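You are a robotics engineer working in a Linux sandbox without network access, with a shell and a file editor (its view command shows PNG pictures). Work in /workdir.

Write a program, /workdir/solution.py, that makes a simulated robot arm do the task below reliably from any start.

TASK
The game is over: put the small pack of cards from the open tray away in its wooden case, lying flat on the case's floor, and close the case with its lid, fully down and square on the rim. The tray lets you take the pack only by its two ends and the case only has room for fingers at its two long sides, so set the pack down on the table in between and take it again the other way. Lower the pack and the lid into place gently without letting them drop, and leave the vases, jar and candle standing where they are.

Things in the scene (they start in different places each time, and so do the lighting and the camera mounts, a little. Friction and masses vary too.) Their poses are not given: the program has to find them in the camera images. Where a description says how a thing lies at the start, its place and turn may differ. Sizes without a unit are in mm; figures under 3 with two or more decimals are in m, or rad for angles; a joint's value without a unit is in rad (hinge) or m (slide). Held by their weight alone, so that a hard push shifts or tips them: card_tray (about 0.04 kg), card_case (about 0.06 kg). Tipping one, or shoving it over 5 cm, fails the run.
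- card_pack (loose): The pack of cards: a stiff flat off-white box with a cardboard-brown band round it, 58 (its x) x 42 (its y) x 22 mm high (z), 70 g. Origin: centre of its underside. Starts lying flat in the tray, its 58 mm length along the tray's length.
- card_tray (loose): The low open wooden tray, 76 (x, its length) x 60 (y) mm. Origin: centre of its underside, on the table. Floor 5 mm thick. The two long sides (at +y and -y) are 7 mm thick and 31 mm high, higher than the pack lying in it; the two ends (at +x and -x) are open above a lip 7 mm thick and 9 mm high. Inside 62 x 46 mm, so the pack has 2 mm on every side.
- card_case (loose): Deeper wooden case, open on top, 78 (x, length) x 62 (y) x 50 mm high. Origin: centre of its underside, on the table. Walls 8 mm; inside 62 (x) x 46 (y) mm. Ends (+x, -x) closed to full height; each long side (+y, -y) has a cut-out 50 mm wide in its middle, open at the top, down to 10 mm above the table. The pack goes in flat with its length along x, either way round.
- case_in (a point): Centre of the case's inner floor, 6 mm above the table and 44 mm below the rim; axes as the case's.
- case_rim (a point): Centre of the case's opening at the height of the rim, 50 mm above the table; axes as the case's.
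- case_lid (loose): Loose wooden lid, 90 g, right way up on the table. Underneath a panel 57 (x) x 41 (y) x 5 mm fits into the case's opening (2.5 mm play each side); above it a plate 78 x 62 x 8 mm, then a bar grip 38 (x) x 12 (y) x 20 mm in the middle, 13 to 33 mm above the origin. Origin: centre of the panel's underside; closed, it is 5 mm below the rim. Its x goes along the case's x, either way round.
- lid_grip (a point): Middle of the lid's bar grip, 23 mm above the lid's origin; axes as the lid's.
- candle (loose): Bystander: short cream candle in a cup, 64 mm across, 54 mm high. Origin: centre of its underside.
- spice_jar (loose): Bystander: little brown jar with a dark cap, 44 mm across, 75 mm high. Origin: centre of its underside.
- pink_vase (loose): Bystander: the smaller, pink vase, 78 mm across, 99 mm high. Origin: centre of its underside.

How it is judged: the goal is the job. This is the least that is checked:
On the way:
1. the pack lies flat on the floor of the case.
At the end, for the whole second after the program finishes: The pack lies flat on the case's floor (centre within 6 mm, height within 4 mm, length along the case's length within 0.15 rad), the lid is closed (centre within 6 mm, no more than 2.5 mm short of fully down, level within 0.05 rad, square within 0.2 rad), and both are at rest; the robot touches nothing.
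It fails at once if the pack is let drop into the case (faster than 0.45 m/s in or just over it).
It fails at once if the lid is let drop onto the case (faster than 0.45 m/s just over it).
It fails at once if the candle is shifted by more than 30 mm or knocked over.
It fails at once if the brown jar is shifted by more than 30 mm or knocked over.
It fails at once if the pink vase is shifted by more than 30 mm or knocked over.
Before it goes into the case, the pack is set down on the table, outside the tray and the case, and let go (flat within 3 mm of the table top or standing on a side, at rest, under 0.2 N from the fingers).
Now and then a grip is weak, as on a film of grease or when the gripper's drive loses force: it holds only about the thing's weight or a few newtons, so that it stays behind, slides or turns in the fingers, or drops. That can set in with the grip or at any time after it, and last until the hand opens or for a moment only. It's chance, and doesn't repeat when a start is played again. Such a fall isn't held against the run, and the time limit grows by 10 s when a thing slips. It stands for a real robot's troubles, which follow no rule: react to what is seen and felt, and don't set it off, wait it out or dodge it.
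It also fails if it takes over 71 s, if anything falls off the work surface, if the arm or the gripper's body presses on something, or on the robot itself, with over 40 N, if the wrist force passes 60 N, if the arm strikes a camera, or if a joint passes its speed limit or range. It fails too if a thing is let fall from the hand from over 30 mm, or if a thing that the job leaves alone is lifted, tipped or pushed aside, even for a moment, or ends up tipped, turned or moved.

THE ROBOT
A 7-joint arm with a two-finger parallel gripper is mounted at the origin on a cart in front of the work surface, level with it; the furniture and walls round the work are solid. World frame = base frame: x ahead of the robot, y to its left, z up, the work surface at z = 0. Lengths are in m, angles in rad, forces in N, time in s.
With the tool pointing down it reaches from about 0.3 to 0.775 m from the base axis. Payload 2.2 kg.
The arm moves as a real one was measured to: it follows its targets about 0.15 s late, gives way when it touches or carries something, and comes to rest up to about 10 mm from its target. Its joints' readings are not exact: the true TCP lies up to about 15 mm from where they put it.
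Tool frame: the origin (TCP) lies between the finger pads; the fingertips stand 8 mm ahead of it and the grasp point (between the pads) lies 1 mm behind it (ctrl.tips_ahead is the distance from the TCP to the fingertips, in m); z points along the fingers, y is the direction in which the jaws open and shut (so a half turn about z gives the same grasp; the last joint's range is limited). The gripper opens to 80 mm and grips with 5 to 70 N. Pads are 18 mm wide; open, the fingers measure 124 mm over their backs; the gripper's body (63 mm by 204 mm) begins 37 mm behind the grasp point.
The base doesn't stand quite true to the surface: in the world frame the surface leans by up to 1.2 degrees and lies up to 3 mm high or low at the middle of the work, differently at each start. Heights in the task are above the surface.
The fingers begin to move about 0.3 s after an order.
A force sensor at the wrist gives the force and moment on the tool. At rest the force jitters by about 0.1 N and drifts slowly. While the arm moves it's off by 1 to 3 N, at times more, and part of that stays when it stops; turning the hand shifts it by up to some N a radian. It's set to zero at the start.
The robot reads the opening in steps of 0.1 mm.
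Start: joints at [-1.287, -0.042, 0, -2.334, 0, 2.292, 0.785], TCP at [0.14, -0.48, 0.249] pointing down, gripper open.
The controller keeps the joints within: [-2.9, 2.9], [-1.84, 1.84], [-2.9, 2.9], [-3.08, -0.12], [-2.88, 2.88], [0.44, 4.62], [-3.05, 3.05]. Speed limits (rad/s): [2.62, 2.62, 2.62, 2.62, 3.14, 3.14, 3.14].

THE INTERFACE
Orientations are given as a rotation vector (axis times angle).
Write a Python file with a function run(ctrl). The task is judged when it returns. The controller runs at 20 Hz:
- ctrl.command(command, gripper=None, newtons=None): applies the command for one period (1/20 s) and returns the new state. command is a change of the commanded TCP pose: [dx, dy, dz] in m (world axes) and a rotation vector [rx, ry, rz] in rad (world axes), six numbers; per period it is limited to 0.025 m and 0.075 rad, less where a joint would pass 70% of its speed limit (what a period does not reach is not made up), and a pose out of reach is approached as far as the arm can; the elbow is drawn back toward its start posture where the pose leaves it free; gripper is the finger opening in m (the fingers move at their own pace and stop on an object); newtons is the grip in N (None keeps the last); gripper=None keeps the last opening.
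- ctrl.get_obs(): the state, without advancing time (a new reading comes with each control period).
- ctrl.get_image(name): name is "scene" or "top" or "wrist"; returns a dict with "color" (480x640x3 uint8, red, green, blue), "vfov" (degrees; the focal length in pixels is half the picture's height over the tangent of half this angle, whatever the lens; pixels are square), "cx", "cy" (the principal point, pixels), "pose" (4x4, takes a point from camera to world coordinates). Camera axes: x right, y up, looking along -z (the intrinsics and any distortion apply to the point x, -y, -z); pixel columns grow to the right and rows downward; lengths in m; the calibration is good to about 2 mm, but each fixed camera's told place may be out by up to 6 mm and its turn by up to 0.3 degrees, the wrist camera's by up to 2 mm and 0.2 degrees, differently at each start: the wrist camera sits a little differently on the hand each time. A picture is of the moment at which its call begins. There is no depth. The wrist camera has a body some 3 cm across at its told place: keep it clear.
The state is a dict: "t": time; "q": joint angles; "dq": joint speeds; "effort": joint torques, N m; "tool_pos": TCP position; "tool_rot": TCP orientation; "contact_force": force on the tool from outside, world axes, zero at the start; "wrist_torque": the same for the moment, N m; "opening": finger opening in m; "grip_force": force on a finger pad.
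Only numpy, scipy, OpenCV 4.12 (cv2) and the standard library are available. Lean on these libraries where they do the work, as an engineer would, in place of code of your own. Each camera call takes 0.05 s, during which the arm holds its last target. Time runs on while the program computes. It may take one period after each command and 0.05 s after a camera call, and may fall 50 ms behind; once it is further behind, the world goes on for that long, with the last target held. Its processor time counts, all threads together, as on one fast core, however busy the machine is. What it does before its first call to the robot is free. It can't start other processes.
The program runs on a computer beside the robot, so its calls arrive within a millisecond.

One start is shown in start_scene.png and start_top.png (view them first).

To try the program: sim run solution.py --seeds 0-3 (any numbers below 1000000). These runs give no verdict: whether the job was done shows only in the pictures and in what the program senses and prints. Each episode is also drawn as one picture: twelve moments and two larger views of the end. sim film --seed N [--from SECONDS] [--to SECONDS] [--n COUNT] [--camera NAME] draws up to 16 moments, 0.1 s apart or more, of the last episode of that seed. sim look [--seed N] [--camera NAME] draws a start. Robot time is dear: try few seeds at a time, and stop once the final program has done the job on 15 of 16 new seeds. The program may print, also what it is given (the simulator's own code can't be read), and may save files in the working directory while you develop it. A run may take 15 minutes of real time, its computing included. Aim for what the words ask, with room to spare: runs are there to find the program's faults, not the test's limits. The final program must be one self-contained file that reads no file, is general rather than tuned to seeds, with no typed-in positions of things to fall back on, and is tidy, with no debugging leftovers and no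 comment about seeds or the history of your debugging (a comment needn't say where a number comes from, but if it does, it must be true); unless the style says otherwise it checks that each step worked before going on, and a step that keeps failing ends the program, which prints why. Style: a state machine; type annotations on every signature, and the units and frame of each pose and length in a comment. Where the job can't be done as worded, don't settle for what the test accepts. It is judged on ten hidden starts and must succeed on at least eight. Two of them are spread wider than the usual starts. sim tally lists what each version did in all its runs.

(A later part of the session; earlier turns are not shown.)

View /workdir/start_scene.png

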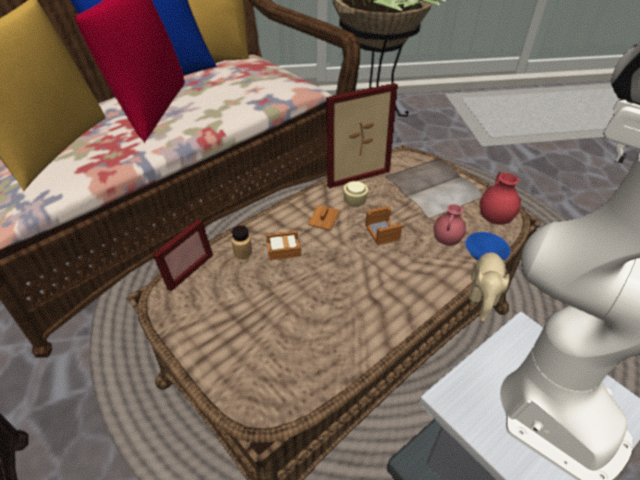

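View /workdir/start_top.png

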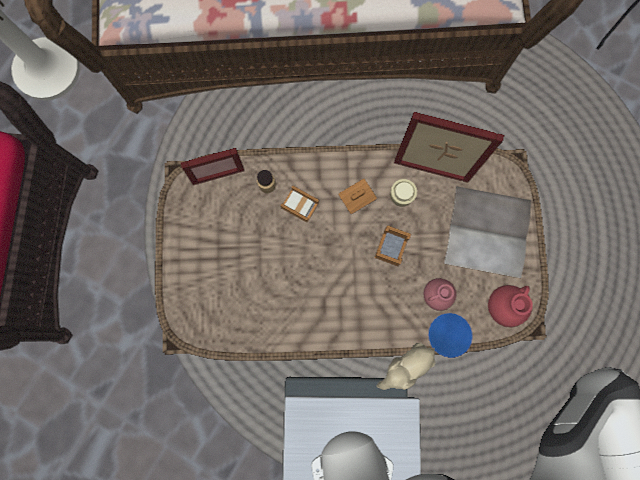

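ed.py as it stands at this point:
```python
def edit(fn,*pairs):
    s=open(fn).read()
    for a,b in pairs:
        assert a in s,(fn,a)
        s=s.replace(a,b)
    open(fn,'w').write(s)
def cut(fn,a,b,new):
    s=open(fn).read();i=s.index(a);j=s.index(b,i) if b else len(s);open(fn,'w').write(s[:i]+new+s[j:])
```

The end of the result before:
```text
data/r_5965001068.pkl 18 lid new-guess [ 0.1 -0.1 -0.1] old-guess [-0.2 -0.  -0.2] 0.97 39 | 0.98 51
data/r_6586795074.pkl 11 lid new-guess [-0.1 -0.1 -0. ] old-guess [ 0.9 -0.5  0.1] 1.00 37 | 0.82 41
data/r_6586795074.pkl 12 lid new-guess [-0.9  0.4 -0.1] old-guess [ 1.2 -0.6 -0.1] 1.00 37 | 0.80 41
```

```bash
cd /workdir && cat t2.py; ls data | head -20; python3 - <<'X'
import ast,re
s=open('solution.py').read(); t=ast.parse(s)
names=set()
for n in ast.walk(t):
    if isinstance(n,(ast.FunctionDef,ast.ClassDef)): names.add(n.name)
    if isinstance(n,ast.FunctionDef):
        if n.returns is None or any(a.annotation is None and a.arg!='self' for a in n.args.args): print('unannotated',n.name)
        if not ast.get_docstring(n): print('nodoc',n.name)
    if isinstance(n,ast.Name) and isinstance(n.ctx,ast.Store): names.add(n.id)
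    if isinstance(n,ast.Attribute) and isinstance(n.ctx,ast.Store): names.add(n.attr)
    if isinstance(n,(ast.Import,ast.ImportFrom)): names|={a.asname or a.name for a in n.names}
print([n for n in names if len(re.findall(r'\b'+n+r'\b',s))<2])
X
sim --help
```

```text
import pickle,time,cv2,glob,numpy as np
exec(''.join(open(f).read() for f in sorted(glob.glob('src/[a-d]_*.py'))))
np.set_printoptions(precision=2,suppress=True,linewidth=150)
D0=pickle.load(open('data/p0.pkl','rb'))['top']
items=[('s',pickle.load(open(f,'rb'))['top']) for f in sorted(glob.glob('data/s_*'))]
items+=[(i-3,dict(D0,color=cv2.imread(f'pics/look_{i}.png')[...,::-1])) for i in range(15,63)]
outs=[]
for n,im in items:
    t0=time.process_time(); v=View(im)
    c=make_pose(WORK_CENTRE)
    (tray,pack),s1=locate(v,[Body(TRAY,c),Body(PACK,raised(c,.005))],[])
    (case,),s2=locate(v,[Body(CASE,c)],[])
    (lid,),s3=locate(v,[Body(LID,c)],[])
    cyl=find_bystanders(v); bt=bare_table(v)
    t=time.process_time()-t0
    def cl(b,h,offs):
        P=np.array([[*b.pose[:2,3],h,yaw_of(b.pose)+o] for o in offs]); l,u=gaps(P,cyl); return (np.maximum(l,u).min((1,2))*1e3).round()
    print(n,np.array([s1,s2,s3,t]),cl(tray,.023,[np.pi/2,-np.pi/2]),cl(case,.024,[0,np.pi]),cl(lid,.027,np.arange(4)*np.pi/2),len(cyl), np.array([np.linalg.norm(b.pose[:2,3]) for b in (tray,case,lid)]))
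    o=np.ascontiguousarray(im['color'][...,::-1]).copy()
    o[bt>26]=o[bt>26]*[.8,1,.8]
    for b in (tray,case,lid):
        for p in outline(v,b,[]).pixels: cv2.circle(o,tuple(p.round().astype(int)),0,{'tray':(255,0,0),'case':(0,255,0),'lid':(0,255,255)}[b.shape.name],-1)
    for x,y,r,h in cyl: cv2.circle(o,tuple(v.project(np.array([x,y,h if h<.15 else .02])).round().astype(int)),int(r*420),(255,255,0),1)
    cv2.putText(o,str(n),(160,370),0,.7,(255,255,255),2)
    outs.append(o[135:385,150:510])
for k,f in enumerate(['m.png','m2.png']): cv2.imwrite(f,np.vstack([np.hstack(outs[j:j+5]) for j in range(30*k,30*k+30,5)]))
p0.pkl
p1.pkl
p3.pkl
r_4761914221.pkl
r_5334720548.pkl
r_5352803116.pkl
r_5354196984.pkl
r_5377117646.pkl
r_5913154600.pkl
r_5965001068.pkl
r_6017072374.pkl
r_6149984836.pkl
r_6160236734.pkl
r_6168842263.pkl
r_6174540106.pkl
r_6424943567.pkl
r_6427231296.pkl
r_6432889266.pkl
r_6441780947.pkl
r_6585959125.pkl
nodoc __init__
nodoc __init__
nodoc __init__
nodoc __init__
['TABLE', 'annotations']
usage: sim [-h] {run,look,film,tally} ...

positional arguments:
  {run,look,film,tally}

options:
  -h, --help            show this help message and exit
```

```bash
cd /workdir && python3 - <<'X'
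from ed import *
edit('t2.py',(",[])\n    (case",")\n    (case"),("Body(CASE,c)],[])","Body(CASE,c)])"),("Body(LID,c)],[])","Body(LID,c)])"),("bt=bare_table(v)","sp=find_free_spots(v)"),("gaps(P,cyl)","gaps(P,cyl,hand_parts(.06))"),("    o[bt>26]=o[bt>26]*[.8,1,.8]\n",""))
X
python3 t2.py | awk '{print}' | cut -c1-130
```

View /workdir/m2.png

```text
s [0.81 0.9  0.96 0.54] [23. 23.] [49. 18.] [-10.  17. -10.  29.] 98 [0.57 0.62 0.7 ]
s [0.79 0.77 0.95 0.53] [183. 183.] [-9. -9.] [39. 44. 39. 44.] 104 [0.48 0.44 0.59]
s [0.8  0.9  0.95 0.53] [38. 70.] [35. 48.] [40. 22. 52. 22.] 113 [0.52 0.52 0.65]
s [0.82 0.87 0.96 0.51] [34. 58.] [138. 123.] [35. 19. 67. 19.] 112 [0.57 0.58 0.64]
s [0.75 0.8  0.95 0.52] [73. 91.] [45. 35.] [30. 49. 30. 76.] 107 [0.53 0.52 0.67]
s [0.77 0.78 0.95 0.51] [41. 41.] [36. 20.] [29. 29. 29. 29.] 138 [0.44 0.67 0.65]
s [0.81 0.81 0.96 0.51] [108. 139.] [35. 46.] [ 17. -10.  38. -10.] 108 [0.47 0.57 0.66]
s [0.79 0.75 0.97 0.54] [-6. 26.] [50. 60.] [-10.  31. -10.  17.] 94 [0.46 0.63 0.63]
s [0.82 0.78 0.95 0.54] [-7. -7.] [38. 26.] [11. 38. 11. 38.] 109 [0.42 0.64 0.66]
s [0.8  0.7  0.95 0.5 ] [13. 30.] [98. 98.] [ 17. -10.  39. -10.] 92 [0.64 0.44 0.71]
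s [0.79 0.88 0.96 0.5 ] [42. 53.] [33. 65.] [17. 10. 44. 10.] 107 [0.53 0.56 0.64]
s [0.73 0.87 0.96 0.5 ] [180. 188.] [34. 34.] [11. 61. 11. 38.] 104 [0.51 0.47 0.61]
12 [0.71 0.85 0.94 0.5 ] [177. 184.] [32. 32.] [11. 60. 11. 38.] 110 [0.54 0.48 0.62]
13 [0.73 0.77 0.96 0.5 ] [50. 79.] [52. 35.] [ 2. 17.  2. 36.] 89 [0.58 0.55 0.7 ]
14 [0.82 0.89 0.96 0.5 ] [55. 56.] [8. 8.] [17.  0. 45.  0.] 110 [0.59 0.62 0.59]
15 [0.78 0.85 0.95 0.5 ] [34. 34.] [65. 36.] [33. 33. 33. 33.] 132 [0.46 0.58 0.61]
16 [0.79 0.83 0.95 0.51] [87. 87.] [29. 29.] [-5. 14. -5. 14.] 91 [0.54 0.52 0.65]
17 [0.74 0.83 0.96 0.5 ] [34. 40.] [14. 42.] [-10.  17. -10.  47.] 98 [0.56 0.64 0.7 ]
18 [0.73 0.86 0.95 0.51] [5. 5.] [8. 8.] [-3. -1. 23. -1.] 92 [0.58 0.61 0.7 ]
19 [0.73 0.72 0.94 0.52] [17. 48.] [53. 57.] [37. 21. 37. 21.] 122 [0.58 0.5  0.66]
20 [0.78 0.83 0.95 0.53] [164. 187.] [35. 43.] [17.  9. 52.  9.] 120 [0.48 0.49 0.67]
21 [0.76 0.79 0.94 0.53] [84. 84.] [118.  88.] [29. 13. 48. 13.] 152 [0.44 0.54 0.65]
22 [0.77 0.87 0.94 0.53] [39. 50.] [24. 24.] [11. 38. 11. 38.] 111 [0.59 0.49 0.6 ]
23 [0.79 0.85 0.94 0.53] [7. 7.] [-5. -5.] [52. 50. 57. 50.] 108 [0.63 0.68 0.68]
24 [0.77 0.7  0.95 0.53] [13. 44.] [12. 12.] [36. 31. 36. 31.] 90 [0.61 0.51 0.57]
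25 [0.73 0.74 0.93 0.52] [20. 20.] [176. 196.] [11. 16. 11. 16.] 134 [0.54 0.48 0.68]
26 [0.78 0.87 0.94 0.53] [34. 38.] [78. 51.] [11. 50. 11. 27.] 107 [0.5  0.59 0.69]
27 [0.72 0.78 0.93 0.6 ] [-13. -13.] [22. 22.] [11. 26. 11. 26.] 96 [0.71 0.53 0.67]
28 [0.81 0.88 0.95 0.59] [34. 57.] [12. 37.] [66. 15. 38. 15.] 94 [0.53 0.7  0.59]
29 [0.82 0.85 0.96 0.61] [2. 2.] [133. 157.] [52. 44. 52. 44.] 111 [0.42 0.53 0.59]
30 [0.8  0.79 0.95 0.61] [ 83. 100.] [164. 132.] [ 17. -10.  39. -10.] 94 [0.48 0.55 0.64]
31 [0.79 0.68 0.95 0.61] [36. 68.] [5. 5.] [11. 40. 11. 38.] 138 [0.6  0.6  0.54]
32 [0.74 0.82 0.95 0.57] [75. 78.] [8. 8.] [-10.  17. -10.  18.] 110 [0.61 0.59 0.7 ]
33 [0.76 0.88 0.94 0.57] [-1. -1.] [38. 38.] [57. 27. 46. 27.] 112 [0.67 0.42 0.57]
34 [0.78 0.76 0.97 0.6 ] [117. 117.] [33. 33.] [12. 40. 12. 17.] 96 [0.46 0.68 0.62]
35 [0.75 0.82 0.95 0.62] [65. 97.] [34. 34.] [65. 11. 38. 11.] 137 [0.54 0.61 0.67]
36 [0.77 0.86 0.94 0.62] [21. 21.] [145. 145.] [16. 21. 16. 21.] 147 [0.54 0.56 0.58]
37 [0.78 0.87 0.95 0.62] [13. 30.] [37. 37.] [-4. 17. -4. 26.] 112 [0.62 0.51 0.7 ]
38 [0.77 0.85 0.96 0.59] [34. 43.] [-0. -0.] [11. 41. 11. 38.] 158 [0.5  0.64 0.59]
39 [0.76 0.88 0.96 0.58] [13. 48.] [11. 11.] [72. 54. 64. 54.] 90 [0.61 0.52 0.63]
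40 [0.74 0.86 0.95 0.58] [41. 73.] [-22. -22.] [11. 28. 11. 28.] 144 [0.61 0.45 0.64]
41 [0.75 0.85 0.94 0.63] [35. 35.] [-5. 20.] [11. 26. 11. 26.] 123 [0.43 0.68 0.58]
42 [0.72 0.86 0.94 0.65] [-1.  7.] [140. 172.] [57. 11. 38. 11.] 134 [0.61 0.48 0.65]
43 [0.79 0.83 0.97 0.62] [34. 37.] [68. 41.] [68. 32. 48. 32.] 91 [0.52 0.59 0.61]
44 [0.71 0.74 0.96 0.6 ] [33. 28.] [25. 34.] [ 17. -10.  44. -10.] 92 [0.59 0.66 0.64]
45 [0.78 0.86 0.95 0.6 ] [34. 46.] [31. 49.] [11. 41. 11. 38.] 112 [0.58 0.59 0.61]
46 [0.78 0.88 0.96 0.59] [14. 14.] [ 82. 114.] [-10.  17. -10.  28.] 91 [0.65 0.53 0.66]
47 [0.82 0.89 0.98 0.57] [26. 26.] [15. 15.] [49. 33. 81. 33.] 90 [0.63 0.65 0.73]
48 [0.77 0.88 0.95 0.57] [7. 7.] [84. 84.] [-10.  12. -10.  27.] 109 [0.57 0.54 0.68]
49 [0.76 0.87 0.96 0.56] [24. 24.] [68. 86.] [ 17. -10.  34. -10.] 147 [0.58 0.53 0.66]
50 [0.78 0.83 0.95 0.55] [69. 69.] [62. 90.] [17. -8. 44. -8.] 110 [0.53 0.54 0.63]
51 [0.81 0.89 0.97 0.57] [23. 33.] [79. 89.] [73. 32. 53. 32.] 90 [0.66 0.5  0.6 ]
52 [0.74 0.9  0.94 0.58] [13. 38.] [5. 5.] [57. 57. 57. 57.] 100 [0.66 0.63 0.67]
53 [0.8  0.89 0.95 0.59] [154. 154.] [23. 23.] [11. 33. 11. 33.] 93 [0.55 0.45 0.59]
54 [0.77 0.79 0.94 0.58] [215. 236.] [16. 16.] [ 74.  56. 103.  56.] 131 [0.46 0.48 0.55]
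55 [0.73 0.81 0.96 0.6 ] [13. 13.] [76. 76.] [-8. 52. -8. 17.] 145 [0.68 0.46 0.62]
56 [0.73 0.72 0.94 0.59] [24. 24.] [24. 55.] [15. 23. 15. 23.] 106 [0.49 0.58 0.71]
57 [0.81 0.87 0.95 0.61] [17. 17.] [57. 88.] [11. 39. 11. 38.] 106 [0.49 0.55 0.64]
58 [0.78 0.82 0.94 0.59] [ 98. 116.] [48. 35.] [ 71. 111.  71.  89.] 136 [0.53 0.58 0.6 ]
59 [0.74 0.86 0.95 0.58] [43. 47.] [35. 54.] [-1. 17. -1. 17.] 126 [0.66 0.5  0.64]
```

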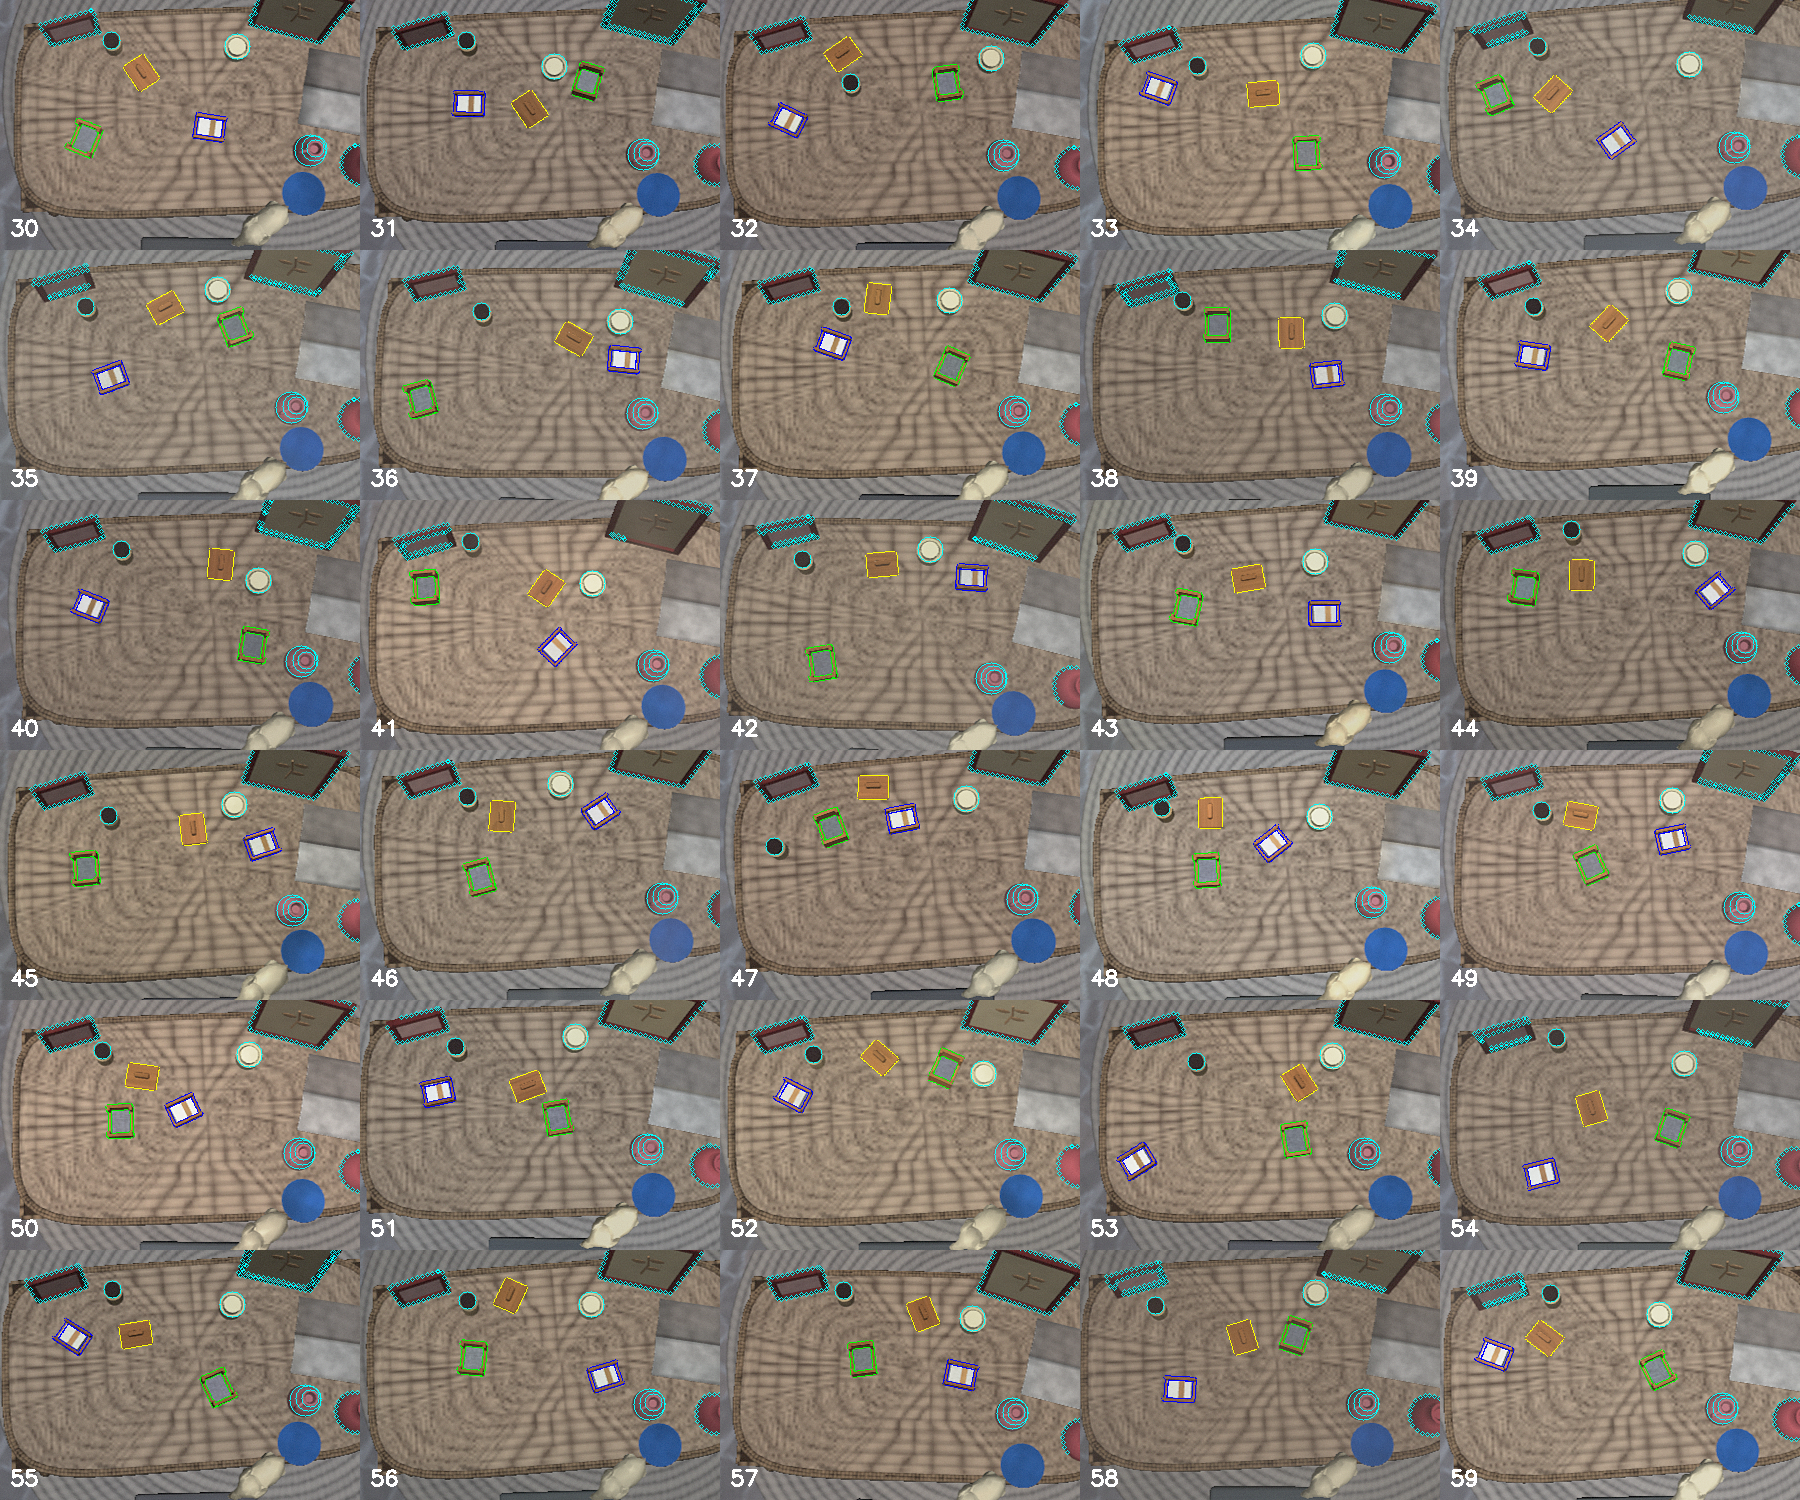

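```bash
cd /workdir && md5sum solution.py && sim run solution.py --seeds 200-203 2>&1 | tee f1.log
```

```text
743689838a609b48fdf2f33856cf06a6  solution.py
seed 200: ran (46.43 s, 0.63 s of it while the program computed)
  peaks (forces smoothed over 0.04 s; joint_speed as a share of its limit): {'wrist_N': 4.01, 'joint_speed': 0.35}
  printed:
      0.1 s  SURVEY
      0.5 s  LIFT_PACK_OUT
      8.7 s  SET_DOWN
     14.5 s  TAKE_PACK_BY_SIDES
     20.1 s  INSERT_PACK
     27.4 s  CHECK_PACK
     28.9 s  TAKE_LID
     36.6 s  CLOSE_CASE
     44.0 s  CHECK_LID
     45.1 s  Done: the pack is in the case, the lid closed.
seed 201: ran (45.45 s, 0.6 s of it while the program computed)
  peaks (forces smoothed over 0.04 s; joint_speed as a share of its limit): {'wrist_N': 4.72, 'joint_speed': 0.46}
  printed:
      0.1 s  SURVEY
      0.5 s  LIFT_PACK_OUT
     10.2 s  SET_DOWN
     15.4 s  TAKE_PACK_BY_SIDES
     21.0 s  INSERT_PACK
     28.1 s  CHECK_PACK
     29.6 s  TAKE_LID
     37.3 s  CLOSE_CASE
     43.0 s  CHECK_LID
     44.1 s  Done: the pack is in the case, the lid closed.
seed 202: ran (42.87 s, 0.67 s of it while the program computed)
  peaks (forces smoothed over 0.04 s; joint_speed as a share of its limit): {'wrist_N': 4.04, 'joint_speed': 0.45}
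  printed:
      0.1 s  SURVEY
      0.6 s  LIFT_PACK_OUT
      8.4 s  SET_DOWN
     14.5 s  TAKE_PACK_BY_SIDES
     20.0 s  INSERT_PACK
     27.3 s  CHECK_PACK
     28.8 s  TAKE_LID
     34.7 s  CLOSE_CASE
     40.4 s  CHECK_LID
     41.6 s  Done: the pack is in the case, the lid closed.
seed 203: stopped at 71.00 s: out of time (71.0 s, 0.97 s of it while the program computed)
  peaks (forces smoothed over 0.04 s; joint_speed as a share of its limit): {'wrist_N': 6.15, 'joint_speed': 0.44}
  printed:
      0.1 s  SURVEY
      0.5 s  LIFT_PACK_OUT
      8.4 s  SET_DOWN
     14.2 s  TAKE_PACK_BY_SIDES
     20.0 s  INSERT_PACK
             pack: caught 19.3 mm above its seat
             pack: caught 18.8 mm above its seat
             pack: caught 19.1 mm above its seat
             pack: it keeps catching on the case
     34.8 s  SET_DOWN
     40.1 s  TAKE_PACK_BY_SIDES
     45.2 s  INSERT_PACK
             pack: caught 17.7 mm above its seat
             pack: caught 43.8 mm above its seat
             pack: caught 44.2 mm above its seat
             pack: it keeps catching on the case
     59.4 s  SET_DOWN
     67.4 s  TAKE_PACK_BY_SIDES
seed 200 drawn, picture: /workdir/pics/film_39_200.png
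seed 201 drawn, picture: /workdir/pics/film_39_201.png
seed 202 drawn, picture: /workdir/pics/film_39_202.png
seed 203 drawn, picture: /workdir/pics/film_39_203.png
4 run
```

View /workdir/pics/film_39_203.png

```bash
cd /workdir && sim tally | tail -3; sim film --seed 203 --from 22 --to 28 --n 9 --camera wrist
```

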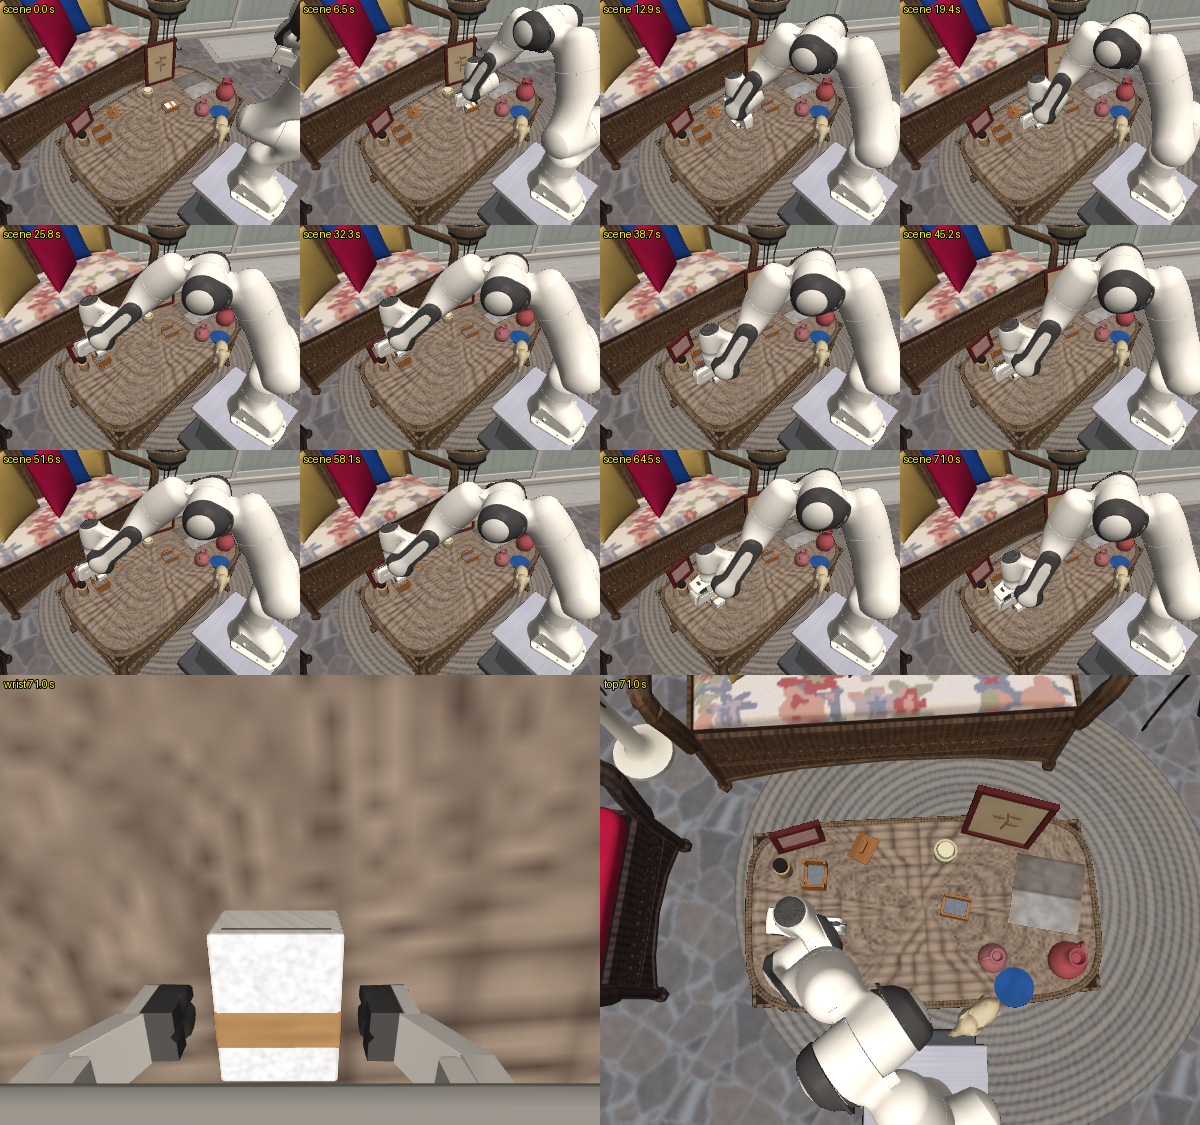

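```text
version 14, dev.py: 4 runs, on seeds 27,33,40,52; peak wrist force 6 N, highest fall 0 mm, largest shift of a thing to be left alone 2 mm
version 15, dev.py: 4 runs, on seeds 40,52,100-101; peak wrist force 8 N, highest fall 0 mm, largest shift of a thing to be left alone 1 mm
version 16, solution.py as it stands: 4 runs, on seeds 200-203; peak wrist force 6 N, highest fall 0 mm, largest shift of a thing to be left alone 4 mm
picture: /workdir/pics/part_3_203.png
```

View /workdir/pics/part_3_203.png

```bash
cd /workdir && sim film --seed 203 --from 24.5 --to 25.6 --n 2 --camera scene; sim film --seed 203 --from 24.5 --to 25.6 --n 2 --camera top; sim look --seed 203 --camera top; sim look --help
```

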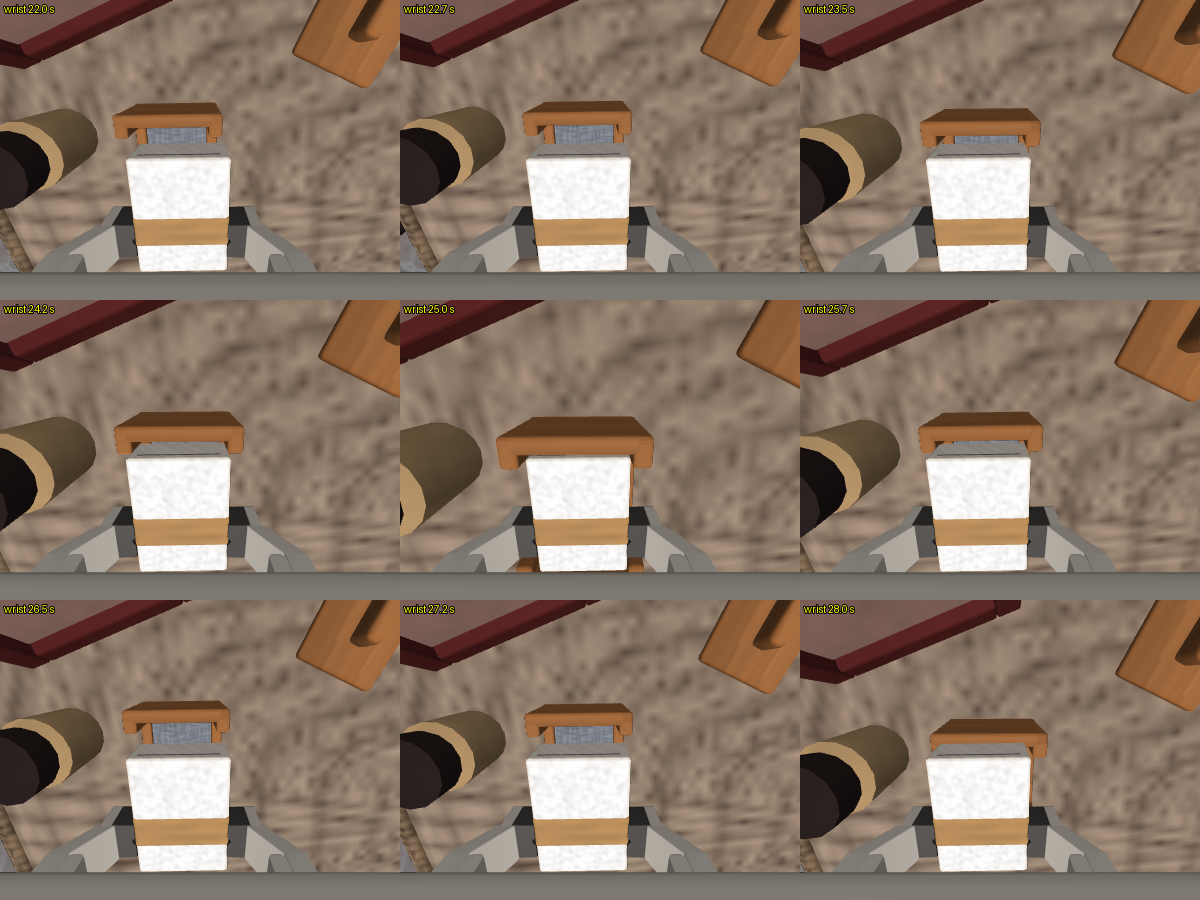

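```text
picture: /workdir/pics/part_4_203.png
picture: /workdir/pics/part_5_203.png
picture: /workdir/pics/look_63.png
usage: sim look [-h] [--seed SEED] [--camera CAMERA]

options:
  -h, --help       show this help message and exit
  --seed SEED
  --camera CAMERA
```

View /workdir/pics/part_4_203.png

```bash
cd /workdir && cat > t3.py <<'X'
import pickle,glob,sys
exec(open('solution.py').read())
np.set_printoptions(precision=1,suppress=True,linewidth=150)
D0=pickle.load(open('data/p0.pkl','rb'))['top']
items=[('s%d'%k,pickle.load(open(f,'rb'))['top']) for k,f in enumerate(sorted(glob.glob('data/s_*')))]
items+=[(i-3 if i<63 else 203,dict(D0,color=cv2.imread(f'pics/look_{i}.png')[...,::-1])) for i in range(15,64)]
out={}
for n,im in items:
    v=View(im); c=make_pose(WORK_CENTRE)
    (tray,pack),s1=locate(v,[Body(TRAY,c),Body(PACK,raised(c,.005))]);(case,),s2=locate(v,[Body(CASE,c)]);(lid,),s3=locate(v,[Body(LID,c)])
    cyl=find_bystanders(v); out[n]=dict(tray=tray.pose,pack=pack.pose,case=case.pose,lid=lid.pose,cyl=cyl,spots=find_free_spots(v))
    for nm,b in (('tray',tray),('case',case)):
        for k,w in enumerate(('candle','jar','vase')):
            p=transform(np.linalg.inv(b.pose),np.array([*cyl[k,:2],0]))[:2]*1e3
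            if np.hypot(*p)<(130,135,150)[k] and k: print(n,nm,w,p,'d=%.0f'%np.hypot(*p))
pickle.dump(out,open('data/layouts.pk','wb'))
X
python3 t3.py
```

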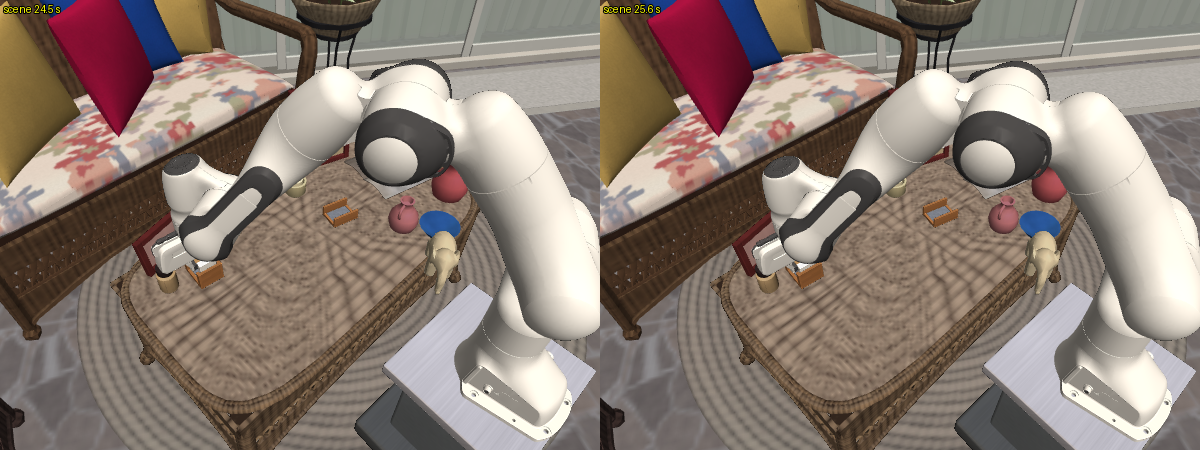

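```text
s0 case jar [-103.   -45.2] d=112
s1 case vase [-19.8 127.1] d=129
s7 tray vase [  4.6 103.2] d=103
s8 tray vase [129.  -16.4] d=130
s8 case jar [-111.9   67.5] d=131
s9 tray jar [-26.6  97.5] d=101
17 case jar [96.2 -8.7] d=97
18 tray jar [-82.6  55.7] d=100
19 tray jar [-18.6 124.4] d=126
22 case vase [-95.1 -70.2] d=118
23 case jar [  15.1 -120. ] d=121
24 tray jar [10.3 98.4] d=99
26 tray vase [  92.6 -113.6] d=147
27 tray jar [27.2 82.1] d=86
29 tray vase [136.6 -31.1] d=140
33 tray jar [81.5 74.8] d=111
36 tray vase [  49.2 -130.7] d=140
37 tray jar [-2.4 84.5] d=84
38 case jar [51.1 79.9] d=95
39 tray jar [-10.2 110.2] d=111
39 case vase [ 62.5 118.9] d=134
40 case vase [ 22.2 114.5] d=117
51 tray jar [71.9 86.8] d=113
52 tray jar [ 10.3 104.8] d=105
56 tray vase [ 73.3 -96.8] d=121
56 case jar [131.9  19.7] d=133
203 case jar [13.1 84.3] d=85
```

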